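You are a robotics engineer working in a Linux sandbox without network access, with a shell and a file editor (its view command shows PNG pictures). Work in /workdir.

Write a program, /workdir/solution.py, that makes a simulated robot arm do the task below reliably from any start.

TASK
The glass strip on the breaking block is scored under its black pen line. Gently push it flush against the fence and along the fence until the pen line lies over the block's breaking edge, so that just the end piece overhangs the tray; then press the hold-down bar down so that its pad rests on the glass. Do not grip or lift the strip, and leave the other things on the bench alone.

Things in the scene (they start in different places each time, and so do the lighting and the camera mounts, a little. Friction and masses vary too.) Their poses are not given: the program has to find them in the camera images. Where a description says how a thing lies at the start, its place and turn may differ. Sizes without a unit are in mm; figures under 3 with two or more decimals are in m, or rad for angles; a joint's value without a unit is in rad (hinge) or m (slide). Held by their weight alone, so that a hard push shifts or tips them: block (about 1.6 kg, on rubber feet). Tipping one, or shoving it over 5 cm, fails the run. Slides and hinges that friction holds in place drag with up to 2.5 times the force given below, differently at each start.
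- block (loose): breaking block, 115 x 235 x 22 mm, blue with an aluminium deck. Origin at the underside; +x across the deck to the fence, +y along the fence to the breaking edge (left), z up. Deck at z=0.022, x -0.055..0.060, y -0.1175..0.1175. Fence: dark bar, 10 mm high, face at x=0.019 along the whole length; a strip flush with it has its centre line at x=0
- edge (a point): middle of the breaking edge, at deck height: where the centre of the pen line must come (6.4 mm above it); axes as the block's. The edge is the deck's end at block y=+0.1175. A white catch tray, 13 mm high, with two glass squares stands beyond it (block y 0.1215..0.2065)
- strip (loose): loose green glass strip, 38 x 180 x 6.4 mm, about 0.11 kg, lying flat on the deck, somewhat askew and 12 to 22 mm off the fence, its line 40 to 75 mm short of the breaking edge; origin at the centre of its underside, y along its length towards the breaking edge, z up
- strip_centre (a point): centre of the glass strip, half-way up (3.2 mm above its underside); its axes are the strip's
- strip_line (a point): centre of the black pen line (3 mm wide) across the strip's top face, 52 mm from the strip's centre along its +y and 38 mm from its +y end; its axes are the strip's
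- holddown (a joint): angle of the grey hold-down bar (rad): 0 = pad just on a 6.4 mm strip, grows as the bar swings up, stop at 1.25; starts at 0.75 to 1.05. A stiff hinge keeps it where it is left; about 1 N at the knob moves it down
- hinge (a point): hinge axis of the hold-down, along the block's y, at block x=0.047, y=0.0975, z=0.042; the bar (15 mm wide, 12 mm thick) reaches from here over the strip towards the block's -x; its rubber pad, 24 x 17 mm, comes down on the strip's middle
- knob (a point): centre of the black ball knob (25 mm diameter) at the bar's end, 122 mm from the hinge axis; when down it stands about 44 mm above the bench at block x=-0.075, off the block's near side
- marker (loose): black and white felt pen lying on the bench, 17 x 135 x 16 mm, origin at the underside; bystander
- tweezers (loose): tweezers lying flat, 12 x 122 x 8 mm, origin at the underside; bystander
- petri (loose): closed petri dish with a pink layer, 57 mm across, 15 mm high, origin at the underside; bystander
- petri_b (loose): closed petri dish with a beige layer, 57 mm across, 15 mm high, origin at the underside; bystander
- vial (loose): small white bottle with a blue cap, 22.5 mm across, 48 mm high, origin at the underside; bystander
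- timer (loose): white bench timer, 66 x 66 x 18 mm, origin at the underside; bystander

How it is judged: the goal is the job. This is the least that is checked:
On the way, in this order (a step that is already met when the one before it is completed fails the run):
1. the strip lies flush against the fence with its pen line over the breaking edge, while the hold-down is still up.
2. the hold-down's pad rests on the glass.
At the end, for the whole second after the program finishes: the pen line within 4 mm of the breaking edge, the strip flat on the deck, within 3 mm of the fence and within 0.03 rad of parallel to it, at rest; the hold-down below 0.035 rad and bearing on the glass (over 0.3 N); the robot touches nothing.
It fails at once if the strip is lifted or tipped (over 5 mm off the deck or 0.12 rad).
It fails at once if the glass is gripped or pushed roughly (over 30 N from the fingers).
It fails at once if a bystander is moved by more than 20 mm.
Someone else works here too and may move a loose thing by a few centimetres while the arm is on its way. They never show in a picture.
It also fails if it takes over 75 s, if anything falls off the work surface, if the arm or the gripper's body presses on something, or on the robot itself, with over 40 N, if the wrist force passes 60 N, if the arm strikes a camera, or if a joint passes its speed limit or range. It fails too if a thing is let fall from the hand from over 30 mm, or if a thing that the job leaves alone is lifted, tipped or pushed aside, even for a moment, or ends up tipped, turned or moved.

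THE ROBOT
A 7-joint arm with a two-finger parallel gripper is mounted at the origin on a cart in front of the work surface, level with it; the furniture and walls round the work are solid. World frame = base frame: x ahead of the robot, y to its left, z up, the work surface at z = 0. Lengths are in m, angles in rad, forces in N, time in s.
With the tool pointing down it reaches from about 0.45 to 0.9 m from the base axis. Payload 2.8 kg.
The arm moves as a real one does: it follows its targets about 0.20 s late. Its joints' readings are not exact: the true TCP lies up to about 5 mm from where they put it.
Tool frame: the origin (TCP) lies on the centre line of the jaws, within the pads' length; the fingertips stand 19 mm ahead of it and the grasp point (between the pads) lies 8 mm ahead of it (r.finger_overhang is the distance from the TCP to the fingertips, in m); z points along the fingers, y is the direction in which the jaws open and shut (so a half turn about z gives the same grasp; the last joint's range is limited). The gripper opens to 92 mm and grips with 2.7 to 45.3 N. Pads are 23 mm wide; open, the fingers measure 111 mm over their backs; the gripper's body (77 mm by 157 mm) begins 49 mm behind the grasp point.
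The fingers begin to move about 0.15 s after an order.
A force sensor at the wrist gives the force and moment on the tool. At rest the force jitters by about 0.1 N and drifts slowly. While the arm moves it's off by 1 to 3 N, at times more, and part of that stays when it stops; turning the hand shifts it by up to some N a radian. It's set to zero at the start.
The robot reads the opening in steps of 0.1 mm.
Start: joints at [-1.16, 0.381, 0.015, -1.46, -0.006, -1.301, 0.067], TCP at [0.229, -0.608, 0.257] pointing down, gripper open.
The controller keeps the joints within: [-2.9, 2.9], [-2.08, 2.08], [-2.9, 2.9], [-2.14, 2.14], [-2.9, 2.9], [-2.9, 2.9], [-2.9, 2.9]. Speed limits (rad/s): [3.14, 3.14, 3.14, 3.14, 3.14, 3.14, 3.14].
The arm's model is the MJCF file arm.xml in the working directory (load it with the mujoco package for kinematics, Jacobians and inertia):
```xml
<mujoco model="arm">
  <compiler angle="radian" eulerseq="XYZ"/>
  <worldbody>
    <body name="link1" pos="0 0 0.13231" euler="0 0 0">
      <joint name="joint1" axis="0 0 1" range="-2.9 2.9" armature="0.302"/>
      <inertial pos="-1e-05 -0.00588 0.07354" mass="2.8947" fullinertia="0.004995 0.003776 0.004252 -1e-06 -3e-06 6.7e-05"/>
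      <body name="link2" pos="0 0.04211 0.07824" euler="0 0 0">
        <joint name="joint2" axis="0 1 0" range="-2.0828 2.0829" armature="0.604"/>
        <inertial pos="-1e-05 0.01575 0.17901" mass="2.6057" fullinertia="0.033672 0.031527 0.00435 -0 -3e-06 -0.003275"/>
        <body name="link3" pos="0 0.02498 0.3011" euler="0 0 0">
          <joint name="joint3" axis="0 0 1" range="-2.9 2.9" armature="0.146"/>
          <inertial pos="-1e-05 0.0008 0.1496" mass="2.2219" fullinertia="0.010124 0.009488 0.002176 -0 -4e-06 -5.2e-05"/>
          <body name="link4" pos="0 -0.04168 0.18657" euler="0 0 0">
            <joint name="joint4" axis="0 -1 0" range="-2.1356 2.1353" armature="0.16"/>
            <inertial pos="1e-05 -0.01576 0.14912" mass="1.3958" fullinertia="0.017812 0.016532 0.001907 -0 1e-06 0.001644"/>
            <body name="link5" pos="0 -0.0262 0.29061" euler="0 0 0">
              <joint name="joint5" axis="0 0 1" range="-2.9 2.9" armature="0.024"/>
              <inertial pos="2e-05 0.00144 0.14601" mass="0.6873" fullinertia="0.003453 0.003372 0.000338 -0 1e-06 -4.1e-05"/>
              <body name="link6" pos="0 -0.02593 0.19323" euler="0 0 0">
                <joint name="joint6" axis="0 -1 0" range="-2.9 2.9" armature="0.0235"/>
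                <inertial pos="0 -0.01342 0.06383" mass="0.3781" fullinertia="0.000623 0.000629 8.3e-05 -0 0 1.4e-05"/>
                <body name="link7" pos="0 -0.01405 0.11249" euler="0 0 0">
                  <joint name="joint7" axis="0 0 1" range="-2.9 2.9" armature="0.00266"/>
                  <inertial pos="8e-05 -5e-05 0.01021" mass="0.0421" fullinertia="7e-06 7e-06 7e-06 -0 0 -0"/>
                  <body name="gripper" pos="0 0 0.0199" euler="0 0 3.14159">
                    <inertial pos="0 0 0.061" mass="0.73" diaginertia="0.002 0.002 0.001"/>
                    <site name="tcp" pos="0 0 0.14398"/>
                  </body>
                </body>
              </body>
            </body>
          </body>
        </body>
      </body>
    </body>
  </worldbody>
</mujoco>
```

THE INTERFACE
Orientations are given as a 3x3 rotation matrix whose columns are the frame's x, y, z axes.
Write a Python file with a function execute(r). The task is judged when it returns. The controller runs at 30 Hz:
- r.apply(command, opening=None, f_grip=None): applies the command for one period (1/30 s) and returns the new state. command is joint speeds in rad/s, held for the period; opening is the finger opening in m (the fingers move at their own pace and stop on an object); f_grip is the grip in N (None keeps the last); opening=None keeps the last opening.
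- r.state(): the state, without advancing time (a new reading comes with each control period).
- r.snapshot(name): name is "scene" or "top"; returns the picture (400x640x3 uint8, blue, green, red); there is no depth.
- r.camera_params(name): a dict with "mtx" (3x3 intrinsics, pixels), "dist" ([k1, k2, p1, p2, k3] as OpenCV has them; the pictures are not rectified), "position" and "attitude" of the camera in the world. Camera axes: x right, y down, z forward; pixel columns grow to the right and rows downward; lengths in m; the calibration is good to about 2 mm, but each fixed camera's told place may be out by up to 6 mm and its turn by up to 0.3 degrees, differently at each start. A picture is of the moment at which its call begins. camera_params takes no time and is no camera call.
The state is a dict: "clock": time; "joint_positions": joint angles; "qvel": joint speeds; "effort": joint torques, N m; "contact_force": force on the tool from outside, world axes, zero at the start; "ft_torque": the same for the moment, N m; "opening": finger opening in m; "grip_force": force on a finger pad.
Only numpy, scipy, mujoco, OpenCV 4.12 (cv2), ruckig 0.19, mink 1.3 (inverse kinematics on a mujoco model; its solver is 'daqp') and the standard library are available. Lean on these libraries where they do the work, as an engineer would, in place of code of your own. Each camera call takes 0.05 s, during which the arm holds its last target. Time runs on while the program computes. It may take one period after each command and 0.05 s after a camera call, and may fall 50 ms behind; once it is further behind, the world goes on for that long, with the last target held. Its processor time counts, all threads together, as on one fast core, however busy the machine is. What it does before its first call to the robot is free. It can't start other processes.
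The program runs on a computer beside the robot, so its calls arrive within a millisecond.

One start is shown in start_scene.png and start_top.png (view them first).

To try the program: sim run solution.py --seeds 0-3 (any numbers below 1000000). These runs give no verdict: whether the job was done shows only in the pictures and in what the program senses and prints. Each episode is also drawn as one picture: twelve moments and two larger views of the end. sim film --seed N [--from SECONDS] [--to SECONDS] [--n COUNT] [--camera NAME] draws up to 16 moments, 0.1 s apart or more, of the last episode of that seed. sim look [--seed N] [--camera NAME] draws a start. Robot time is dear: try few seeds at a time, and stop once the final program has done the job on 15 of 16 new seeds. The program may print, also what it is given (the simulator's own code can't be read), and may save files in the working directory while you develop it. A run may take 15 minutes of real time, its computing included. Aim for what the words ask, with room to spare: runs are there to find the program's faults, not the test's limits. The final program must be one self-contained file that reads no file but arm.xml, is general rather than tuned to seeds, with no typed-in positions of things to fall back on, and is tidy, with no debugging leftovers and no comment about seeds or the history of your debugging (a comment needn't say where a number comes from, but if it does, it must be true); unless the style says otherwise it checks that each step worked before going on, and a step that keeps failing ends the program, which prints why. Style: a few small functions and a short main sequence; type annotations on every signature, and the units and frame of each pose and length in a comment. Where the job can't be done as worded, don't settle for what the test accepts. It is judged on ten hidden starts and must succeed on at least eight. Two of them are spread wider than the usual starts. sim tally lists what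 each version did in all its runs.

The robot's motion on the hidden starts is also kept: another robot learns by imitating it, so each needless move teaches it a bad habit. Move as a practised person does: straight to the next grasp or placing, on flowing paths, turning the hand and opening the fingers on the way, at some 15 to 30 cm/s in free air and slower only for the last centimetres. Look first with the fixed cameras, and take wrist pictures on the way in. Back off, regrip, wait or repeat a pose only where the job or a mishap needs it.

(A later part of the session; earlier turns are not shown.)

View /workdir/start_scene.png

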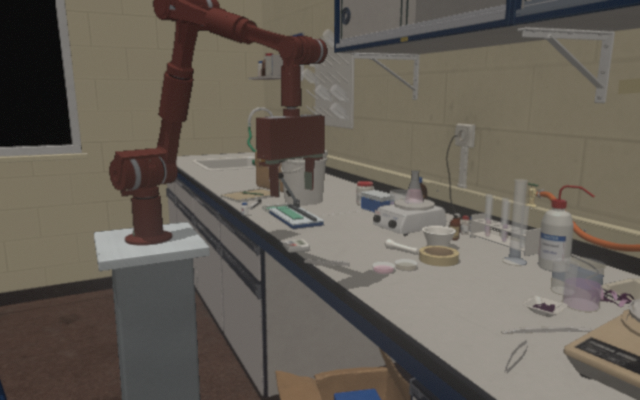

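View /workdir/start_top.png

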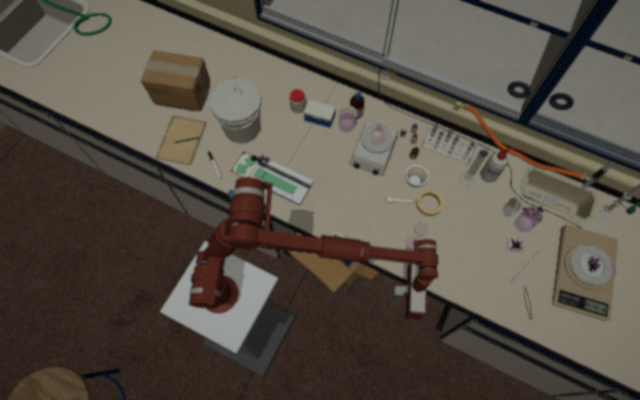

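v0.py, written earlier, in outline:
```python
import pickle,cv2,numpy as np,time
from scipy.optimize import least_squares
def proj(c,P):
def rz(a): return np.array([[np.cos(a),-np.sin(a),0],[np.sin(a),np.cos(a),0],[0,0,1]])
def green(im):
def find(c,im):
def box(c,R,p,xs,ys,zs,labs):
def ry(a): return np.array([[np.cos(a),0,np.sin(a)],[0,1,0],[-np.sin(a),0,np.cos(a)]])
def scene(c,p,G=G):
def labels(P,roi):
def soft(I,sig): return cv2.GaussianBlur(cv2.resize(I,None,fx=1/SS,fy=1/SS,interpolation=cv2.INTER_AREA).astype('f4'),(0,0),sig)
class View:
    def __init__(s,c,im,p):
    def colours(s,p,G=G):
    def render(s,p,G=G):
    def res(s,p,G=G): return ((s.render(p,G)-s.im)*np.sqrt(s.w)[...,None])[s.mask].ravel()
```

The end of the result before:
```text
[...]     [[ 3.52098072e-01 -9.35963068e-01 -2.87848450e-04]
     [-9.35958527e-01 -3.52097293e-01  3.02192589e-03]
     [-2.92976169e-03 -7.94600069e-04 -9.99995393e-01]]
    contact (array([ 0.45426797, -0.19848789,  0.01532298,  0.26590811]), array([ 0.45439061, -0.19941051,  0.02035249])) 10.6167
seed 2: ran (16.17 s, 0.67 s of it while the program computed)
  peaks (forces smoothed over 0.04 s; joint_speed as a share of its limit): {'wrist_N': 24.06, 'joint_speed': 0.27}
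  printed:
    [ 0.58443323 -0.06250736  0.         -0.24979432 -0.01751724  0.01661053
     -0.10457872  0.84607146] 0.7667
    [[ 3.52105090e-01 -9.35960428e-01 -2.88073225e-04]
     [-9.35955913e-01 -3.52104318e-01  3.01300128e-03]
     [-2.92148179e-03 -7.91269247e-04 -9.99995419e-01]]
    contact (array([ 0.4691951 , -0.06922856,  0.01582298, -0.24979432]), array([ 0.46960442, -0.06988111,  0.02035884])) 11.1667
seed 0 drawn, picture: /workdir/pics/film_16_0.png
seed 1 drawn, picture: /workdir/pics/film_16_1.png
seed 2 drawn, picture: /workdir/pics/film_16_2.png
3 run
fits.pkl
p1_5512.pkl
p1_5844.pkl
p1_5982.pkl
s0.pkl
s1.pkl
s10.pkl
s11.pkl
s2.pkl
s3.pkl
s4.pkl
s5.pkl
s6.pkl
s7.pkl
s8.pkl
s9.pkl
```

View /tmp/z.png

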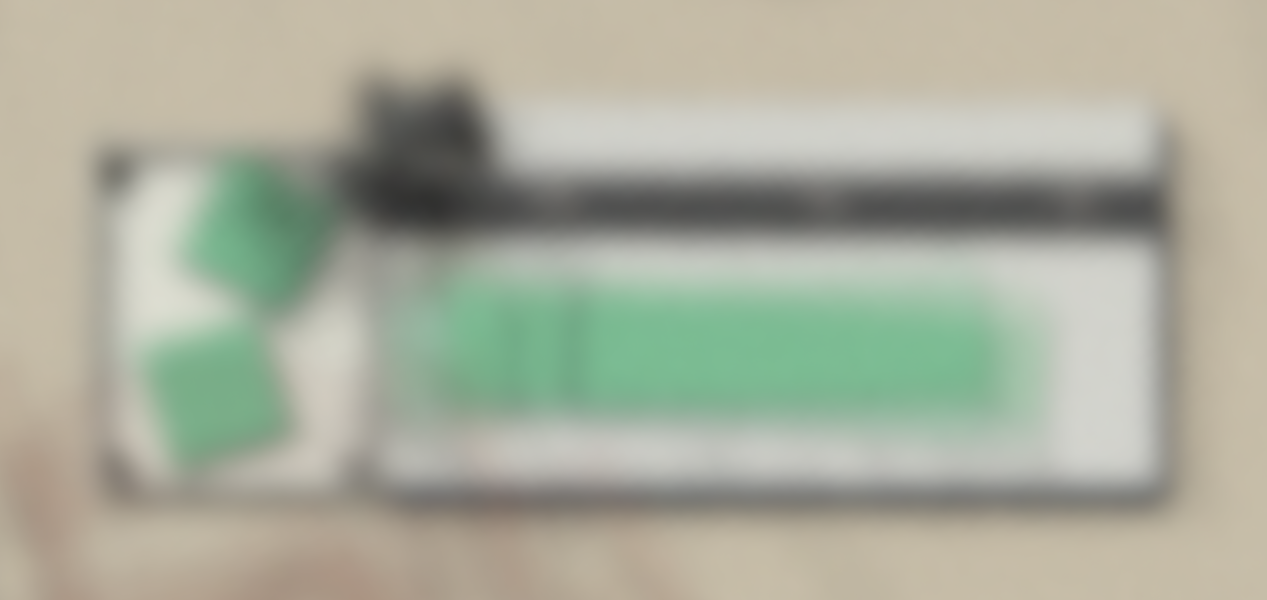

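```bash
cd /workdir; cat > /tmp/a.py <<'E'
import sys; sys.path.insert(0,'.')
from v0 import *
import glob
np.set_printoptions(precision=4,suppress=True,linewidth=170)
rows=[]
for f in sorted(glob.glob('data/p1_*')):
    cams,p,log,pics=pickle.load(open(f,'rb'))
    for c in cams:
        u=proj(cams[c],p[:3]+[0,0.02,.07]).astype(int)
        rows.append(np.hstack([cv2.resize(im[u[1]-48:u[1]+48,u[0]-55:u[0]+55],None,fx=3,fy=3,interpolation=2) for t,k,s,im in pics if k==c and t in('a','hover','end0','end1','side','knob')]))
cv2.imwrite('/tmp/z.png',cv2.convertScaleAbs(np.vstack(rows),alpha=1.3))
for k,(s,q,x,t) in enumerate(log):
    if k%6==0 or 9.9<s['clock']<10.9: print(round(s['clock'],2),x[:3],(t-x[:3])*1e3,s['contact_force'].round(1),s['opening'])
print(q,s['joint_positions'])
E
python /tmp/a.py
```

View /tmp/z.png

View /workdir/pics/film_16_0.png

```text
0.65 [ 0.2295 -0.6084  0.2555] [-0.0354 -0.0683  0.0532] [-0.   0.   0.1] 0.091612
0.85 [ 0.2378 -0.5967  0.2519] [ -8.5869 -11.7537   4.2141] [-0.1 -0.8  0.1] 0.07947599999999999
1.05 [ 0.267  -0.5558  0.2391] [-26.0008 -36.6757  12.8197] [-0.6 -0.4  0.3] 0.029896
1.25 [ 0.3026 -0.5058  0.2235] [-32.3715 -47.6428  16.5903] [-0.4 -0.1  0. ] 0.00074
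1.45 [ 0.3383 -0.4558  0.2078] [-32.8367 -49.5413  17.346 ] [-0.  -1.1 -0.1] 0.00044399999999999995
1.75 [ 0.3739 -0.4058  0.1922] [-30.7365 -44.4535  15.5376] [-0.2 -0.2 -0.3] 0.00044399999999999995
1.95 [ 0.4096 -0.3558  0.1766] [-31.4968 -48.1017  17.0345] [ 1.5 -0.3 -0.5] 0.00044399999999999995
2.15 [ 0.4452 -0.3058  0.1609] [-32.0039 -49.0148  17.8725] [-0.3  0.5 -0.7] 0.00044399999999999995
2.35 [ 0.4809 -0.2558  0.1453] [-32.0084 -49.4207  19.4504] [ 0.6 -0.2 -0.3] 0.00044399999999999995
2.65 [ 0.516  -0.2064  0.1299] [-26.9778 -40.0338  16.2343] [ 1.  -0.4  0.3] 0.00044399999999999995
2.85 [ 0.538  -0.1757  0.1203] [-22.4525 -29.6832  12.0761] [ 1.  -1.   0.3] 0.00044399999999999995
3.15 [ 0.5409 -0.1716  0.119 ] [-2.3574 -1.7044  3.5488] [ 1.  -0.3 -0.5] 0.00044399999999999995
3.35 [ 0.5409 -0.1716  0.1074] [-0.1574 -0.2423 12.7469] [ 0.5 -0.7  0.5] 0.00044399999999999995
3.55 [ 0.5409 -0.1716  0.0791] [ 2.0281 -1.0538 27.1032] [ 1.1 -0.9 -0.3] 0.00044399999999999995
3.75 [ 0.5409 -0.1716  0.069 ] [ 0.3795 -0.6797 12.9487] [ 0.7 -0.3 -0.7] 0.00044399999999999995
3.95 [ 0.5409 -0.1716  0.069 ] [ 0.0612 -0.8846  3.6475] [ 0.7 -0.2 -0.2] 0.00044399999999999995
4.15 [ 0.5409 -0.1716  0.069 ] [ 0.1105 -1.0468  2.2143] [ 0.5 -0.1  0.1] 0.00044399999999999995
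4.45 [ 0.541  -0.1719  0.069 ] [-0.0171 -0.548   1.8376] [ 0.7 -0.1 -0.1] 0.00044399999999999995
4.65 [ 0.5467 -0.1877  0.069 ] [-6.2264 14.6956  0.6874] [ 1.   0.3 -0.4] 0.00044399999999999995
4.85 [ 0.5575 -0.2176  0.069 ] [-10.0452  26.8427   1.1467] [ 0.8 -0.8 -0.4] 0.00044399999999999995
5.05 [ 0.5683 -0.2475  0.069 ] [-10.2031  28.0525   1.583 ] [ 0.6 -0.6 -0.2] 0.00044399999999999995
5.25 [ 0.5746 -0.2651  0.069 ] [-5.824  15.8764  1.7289] [ 0.7 -1.7  0.3] 0.00044399999999999995
5.45 [ 0.5748 -0.2657  0.069 ] [-1.8538  0.4692  1.8141] [ 0.6 -0.7  0.2] 0.00044399999999999995
5.65 [ 0.5748 -0.2657  0.069 ] [-0.4921 -1.0933  2.0035] [ 0.5 -0.2  0.1] 0.00044399999999999995
5.95 [ 0.5748 -0.2656  0.069 ] [-0.2413 -1.2317  2.0316] [ 0.8 -0.4 -0.1] 0.00044399999999999995
6.15 [ 0.5753 -0.2541  0.069 ] [ -0.3568 -12.1541   1.9979] [ 0.6 -0.7 -0.1] 0.00044399999999999995
6.35 [ 0.5762 -0.2269  0.069 ] [ -0.5303 -25.0722   0.8521] [ 0.4 -0.8  0.5] 0.00044399999999999995
6.55 [ 0.5765 -0.2191  0.069 ] [ 0.7713 -7.8122  1.518 ] [-0.1 -0.9 -0.2] 0.00044399999999999995
6.75 [ 0.5765 -0.2191  0.069 ] [0.1563 0.0133 1.802 ] [ 0.9 -0.2  0.2] 0.00044399999999999995
6.95 [ 0.5765 -0.2191  0.069 ] [0.2054 0.1882 1.8179] [ 0.5 -0.2  0.1] 0.00044399999999999995
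7.25 [ 0.5755 -0.2188  0.069 ] [ 1.2174 -0.3872  1.8341] [ 0.6 -0.3 -0.3] 0.00044399999999999995
7.45 [ 0.5556 -0.2127  0.069 ] [18.1221 -5.7778  1.7857] [ 1.1 -0.1  0. ] 0.00044399999999999995
7.65 [ 0.5256 -0.2036  0.069 ] [27.2712 -8.8923  1.8755] [ 0.4 -0.8 -0.1] 0.00044399999999999995
7.85 [ 0.496  -0.1945  0.069 ] [28.7087 -9.4093  2.0979] [ 1.2 -0.3  0.2] 0.00044399999999999995
8.05 [ 0.4829 -0.1905  0.069 ] [13.3336 -4.7648  2.1425] [ 0.1  0.3 -0.7] 0.00044399999999999995
8.25 [ 0.4828 -0.1905  0.069 ] [ 2.4758 -1.2926  1.9312] [ 0.7 -0.7  0.2] 0.00044399999999999995
8.45 [ 0.4828 -0.1905  0.069 ] [ 0.4354 -0.6757  1.5972] [ 0.6 -0.3  0.3] 0.00044399999999999995
8.75 [ 0.4828 -0.1905  0.0687] [ 0.0769 -0.6063  1.8332] [ 0.7 -0.4 -0.1] 0.00044399999999999995
8.95 [ 0.4828 -0.1905  0.0552] [ 0.6182 -0.7827 14.415 ] [ 0.1 -0.6  0.4] 0.00044399999999999995
9.15 [ 0.4828 -0.1905  0.0359] [ 0.4574 -0.9021 19.882 ] [ 1.1 -0.4  0.3] 0.00044399999999999995
9.35 [ 0.4828 -0.1905  0.031 ] [-0.1131 -0.8674  8.0402] [ 1.1 -0.4 -0.4] 0.00044399999999999995
9.55 [ 0.4828 -0.1905  0.0283] [ 0.0268 -1.0702  4.7894] [ 0.9 -0.4 -0.1] 0.00044399999999999995
9.75 [ 0.4828 -0.1905  0.0253] [ 0.0877 -1.0947  4.5967] [ 0.6 -0.8  0. ] 0.00044399999999999995
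9.92 [ 0.4828 -0.1905  0.0228] [ 0.0609 -1.0831  4.5285] [ 0.7 -0.3  0. ] 0.00044399999999999995
9.95 [ 0.4828 -0.1905  0.0223] [ 0.0549 -1.0877  4.5144] [ 0.7 -0.3  0.2] 0.00044399999999999995
9.98 [ 0.4828 -0.1905  0.0218] [ 0.0533 -1.0766  4.5072] [ 0.5 -0.3 -0. ] 0.00044399999999999995
10.02 [ 0.4828 -0.1905  0.0213] [ 0.0465 -1.0799  4.497 ] [ 0.3 -0.3 -0. ] 0.00044399999999999995
10.05 [ 0.4828 -0.1905  0.0208] [ 0.0465 -1.081   4.4906] [ 0.5 -0.2 -0.1] 0.00044399999999999995
10.08 [ 0.4828 -0.1905  0.0203] [ 0.0469 -1.0786  4.4875] [ 0.8 -0.1  0. ] 0.00044399999999999995
10.12 [ 0.4828 -0.1905  0.0198] [ 0.0422 -1.0764  4.4814] [ 1.1 -0.4  0. ] 0.00044399999999999995
10.15 [ 0.4828 -0.1905  0.0193] [ 0.0429 -1.0782  4.4822] [ 0.8 -0.  -0.1] 0.00044399999999999995
10.18 [ 0.4828 -0.1905  0.0188] [ 0.044  -1.0812  4.4779] [ 0.8 -0.2 -0.1] 0.00044399999999999995
10.22 [ 0.4828 -0.1905  0.0183] [ 0.0478 -1.0827  4.478 ] [ 0.5 -0.3  0. ] 0.00044399999999999995
10.25 [ 0.4828 -0.1905  0.0178] [ 0.0385 -1.0836  4.4699] [ 0.3 -0.3  0.3] 0.00044399999999999995
10.28 [ 0.4828 -0.1905  0.0173] [ 0.0424 -1.0806  4.4684] [ 0.8 -0.4 -0. ] 0.00044399999999999995
10.32 [ 0.4828 -0.1905  0.0168] [ 0.0418 -1.0802  4.4693] [ 0.7 -0.7  0. ] 0.00044399999999999995
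10.35 [ 0.4828 -0.1905  0.0163] [ 0.0432 -1.0865  4.4682] [ 0.8 -0.7 -0.1] 0.00044399999999999995
10.38 [ 0.4828 -0.1905  0.0158] [ 0.0943 -1.1038  4.6775] [-1.8  0.8  4. ] 0.00044399999999999995
10.42 [ 0.4828 -0.1905  0.0154] [ 0.1158 -1.0919  5.0793] [-1.6  0.6  9.9] 0.00044399999999999995
10.45 [ 0.4828 -0.1905  0.0151] [ 0.1074 -1.0941  5.2859] [-2.3  1.3 12.4] 0.00044399999999999995
10.48 [ 0.4828 -0.1905  0.0152] [ 0.1128 -1.0891  5.1561] [-3.1  1.6 14.9] 0.00044399999999999995
10.52 [ 0.4828 -0.1905  0.0155] [ 0.1131 -1.094   4.8519] [-4.1  2.2 16.8] 0.00044399999999999995
10.55 [ 0.4828 -0.1905  0.0158] [ 0.1202 -1.0957  4.5991] [-4.5  2.6 18. ] 0.00044399999999999995
10.58 [ 0.4828 -0.1905  0.0158] [ 0.1208 -1.0939  4.5331] [-4.9  2.6 18.4] 0.00044399999999999995
10.62 [ 0.4828 -0.1905  0.0158] [ 0.12   -1.0936  4.5336] [-5.2  2.7 18.8] 0.00044399999999999995
10.65 [ 0.4828 -0.1905  0.0158] [ 0.114  -1.0984  4.5294] [-5.3  2.8 19. ] 0.00044399999999999995
10.68 [ 0.4828 -0.1905  0.0158] [ 0.1248 -1.0943  4.5323] [-5.3  2.9 19. ] 0.00044399999999999995
10.72 [ 0.4828 -0.1905  0.0158] [ 0.1209 -1.0951  4.5314] [-5.4  2.8 19.1] 0.00044399999999999995
10.75 [ 0.4828 -0.1905  0.0158] [ 0.1246 -1.0935  4.5319] [-5.7  3.  19. ] 0.00044399999999999995
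10.78 [ 0.4828 -0.1905  0.0158] [ 0.1162 -1.0945  4.5281] [-5.5  2.6 19.1] 0.00044399999999999995
10.82 [ 0.4828 -0.1905  0.0158] [ 0.1221 -1.0934  4.5302] [-5.6  2.9 19. ] 0.00044399999999999995
10.85 [ 0.4828 -0.1905  0.0158] [ 0.124  -1.0944  4.5329] [-5.5  2.9 19. ] 0.00044399999999999995
10.88 [ 0.4828 -0.1905  0.0158] [ 0.1189 -1.0937  4.5285] [-5.6  2.9 19.3] 0.00044399999999999995
10.95 [ 0.4828 -0.1905  0.0158] [ 0.1171 -1.0972  4.5272] [-5.5  2.9 19.1] 0.00044399999999999995
11.25 [ 0.4828 -0.1905  0.0168] [ 0.1248 -1.0929  3.531 ] [-5.5  2.7 19. ] 0.00044399999999999995
11.45 [ 0.4828 -0.1905  0.0381] [  0.1013  -1.1223 -17.2925] [ 0.7 -0.3 -1.1] 0.00044399999999999995
11.65 [ 0.4828 -0.1905  0.0775] [ -3.3112  -2.0569 -35.6154] [ 1.  -0.6  0.6] 0.00044399999999999995
11.85 [ 0.4828 -0.1905  0.1175] [ -0.5505  -1.3322 -38.5926] [ 0.2 -1.   0.4] 0.00044399999999999995
12.05 [ 0.4828 -0.1905  0.1575] [ -0.2906  -0.9361 -39.1656] [ 0.6 -0.1 -1. ] 0.00044399999999999995
12.25 [ 0.4828 -0.1905  0.1969] [ -0.273   -0.9269 -38.7209] [ 0.8  0.6 -0.1] 0.00044399999999999995
12.45 [ 0.4828 -0.1905  0.218 ] [ -0.1386  -0.9559 -22.8506] [-0.3 -0.2  1. ] 0.00044399999999999995
12.65 [ 0.4838 -0.1895  0.219 ] [-1.4628 -1.7164 -4.3582] [ 0.8 -0.2  0.4] 0.00044399999999999995
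12.85 [ 0.505  -0.1682  0.219 ] [-21.3413 -21.665    1.2347] [-1.3 -0.1  0.7] 0.00044399999999999995
13.05 [ 0.5442 -0.1288  0.219 ] [-35.7406 -37.3766   2.5855] [ 0.5 -1.2  0.2] 0.00044399999999999995
13.25 [ 0.5792 -0.0936  0.219 ] [-32.6563 -32.8798   2.6248] [ 0.9 -0.1  0. ] 0.00044399999999999995
13.45 [ 0.5885 -0.0842  0.219 ] [-11.0187 -10.1488   2.3455] [0.9 0.8 0.9] 0.00044399999999999995
13.65 [ 0.5885 -0.0842  0.219 ] [-1.6637 -0.4431  1.8772] [ 0.7 -0.2 -0.3] 0.00044399999999999995
13.85 [ 0.5885 -0.0842  0.219 ] [-0.4535 -0.6228  1.8895] [ 0.7 -0.4 -0. ] 0.00044399999999999995
[-0.0736  0.3006  0.     -1.6536  0.     -1.1874  1.7942] [-0.0729  0.2974 -0.0021 -1.6537 -0.     -1.1873  1.7933]
```

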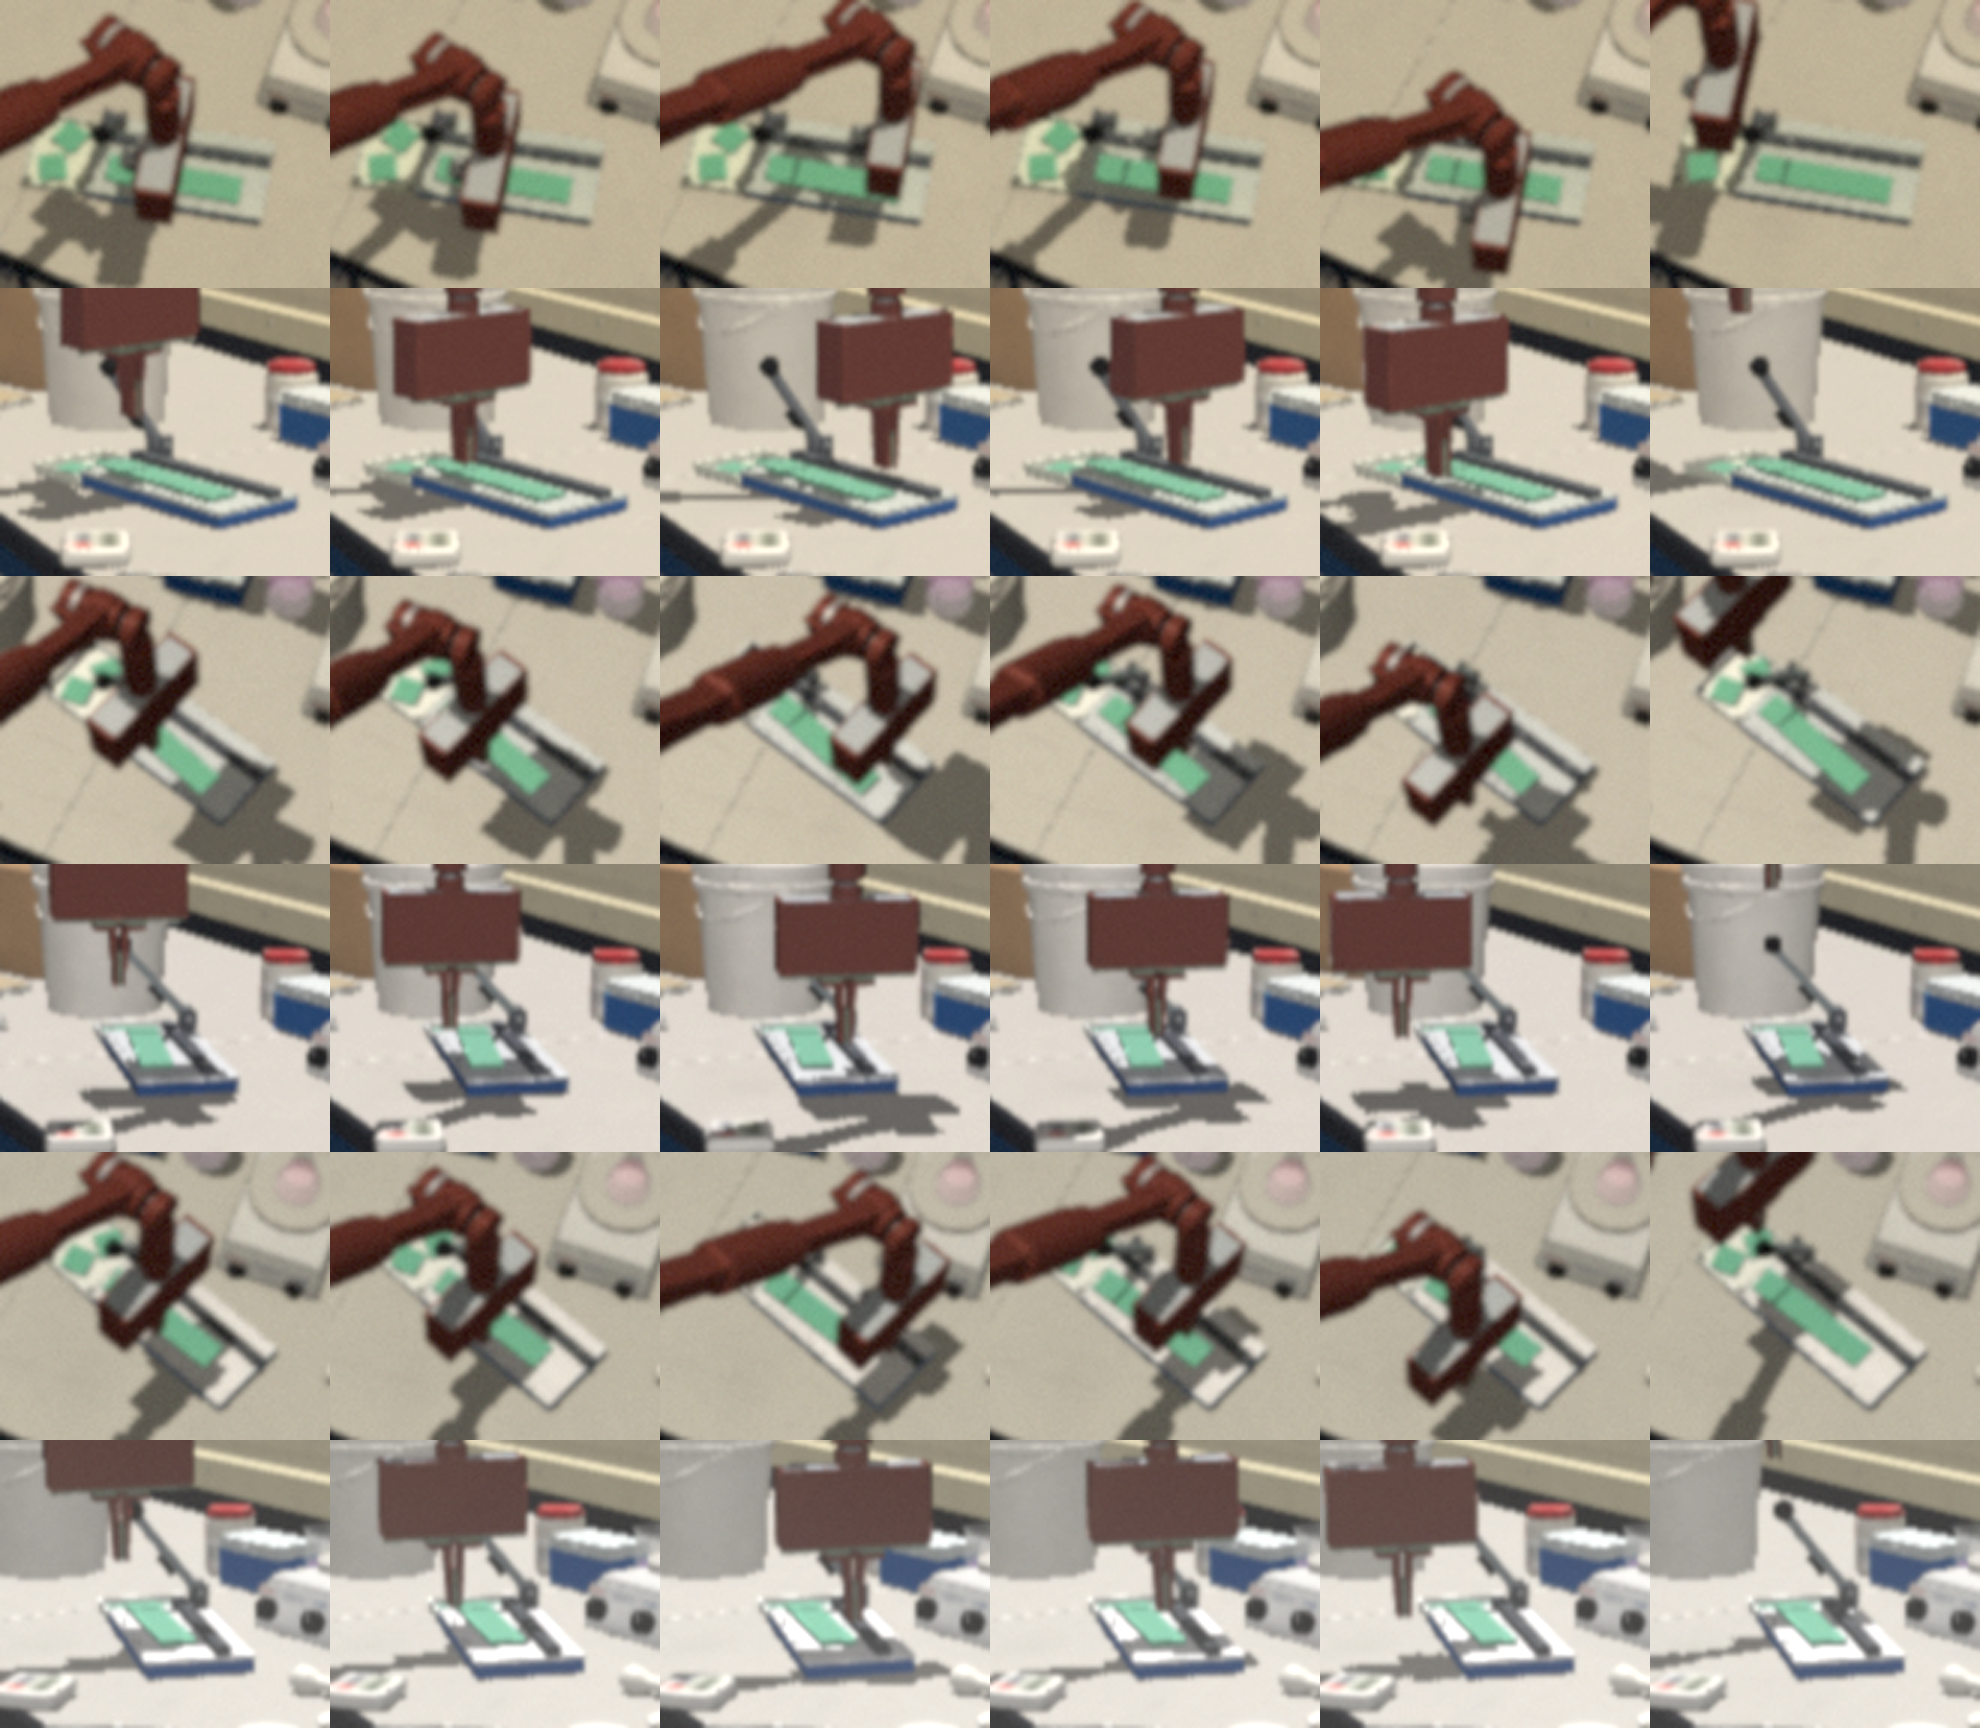

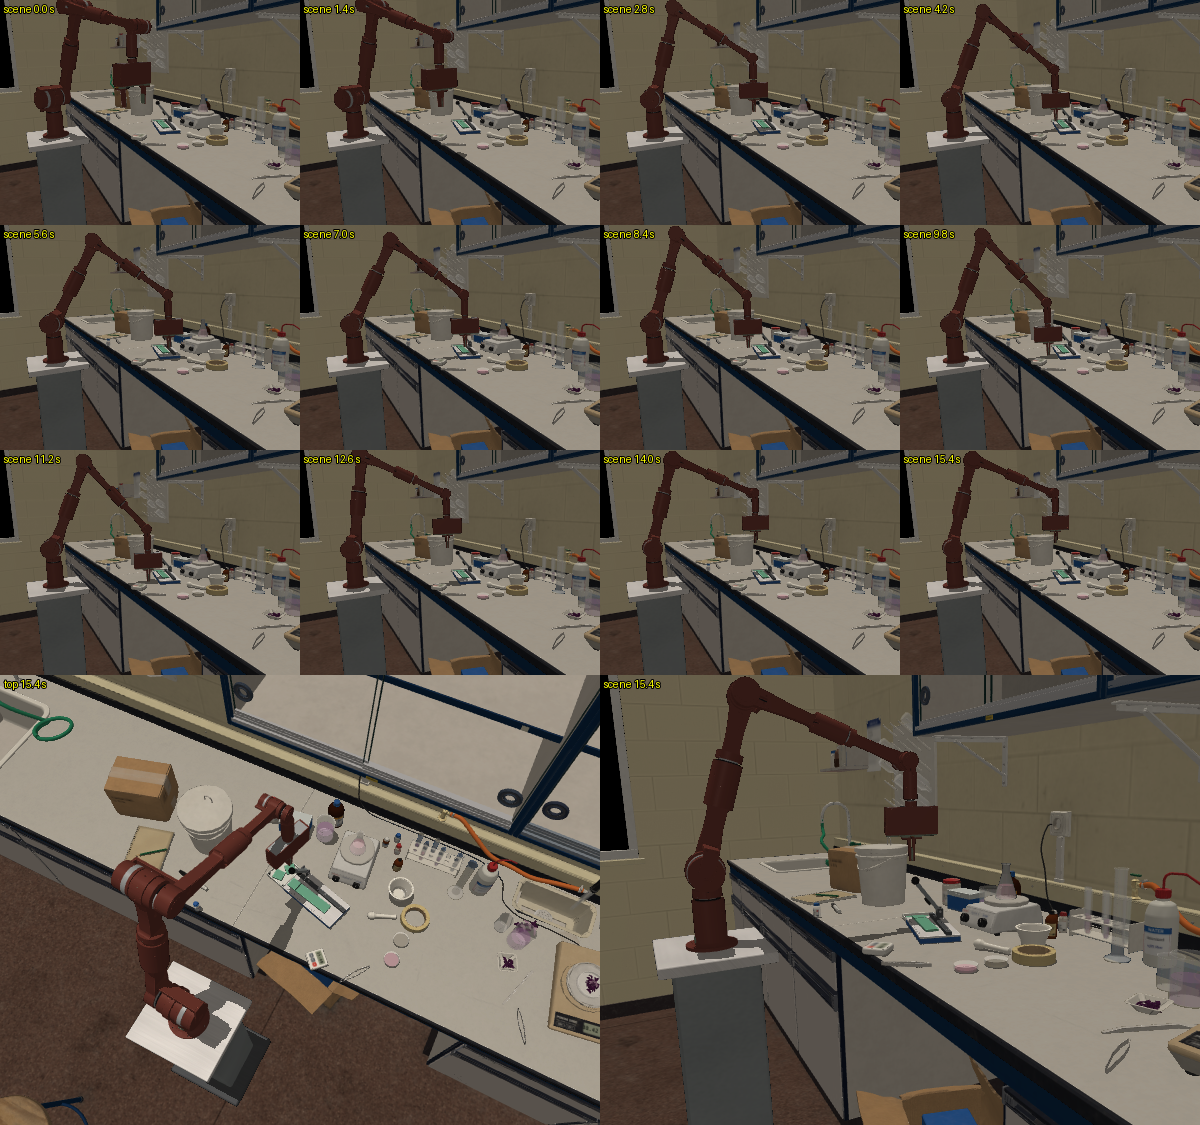

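```bash
cd /workdir; cat > /tmp/a.py <<'E'
import sys; sys.path.insert(0,'.')
from v0 import *
import glob,mujoco,mink
m=mujoco.MjModel.from_xml_path('arm.xml');cfg=mink.Configuration(m)
rows=[]
for f in sorted(glob.glob('data/p1_*')):
    cams,p,log,pics=pickle.load(open(f,'rb')); row=[]
    for t,c,s,im in pics:
        if (t,c) not in (('start','top'),('touch','top'),('end0','scene'),('start','scene')): continue
        cfg.update(s['joint_positions']); T=cfg.get_transform_frame_to_world('tcp','site'); R=T.rotation().as_matrix();o=T.translation()
        u=proj(cams[c],o+[0,0,.06]).astype(int); h=48 if (t,c)==('start','scene') else 34
        z=cv2.convertScaleAbs(cv2.resize(im[u[1]-h:u[1]+h,u[0]-h:u[0]+h],(476,476),interpolation=2),alpha=1.6)
        row.append(z)
    rows.append(np.hstack(row))
print(R)
cv2.imwrite('/tmp/z.png',np.vstack(rows))
E
python /tmp/a.py
```

View /tmp/z.png

```text
[[-0.29350648 -0.95595506  0.0019667 ]
 [-0.95595582  0.29350213 -0.00222855]
 [ 0.00155316 -0.00253417 -0.99999558]]
```

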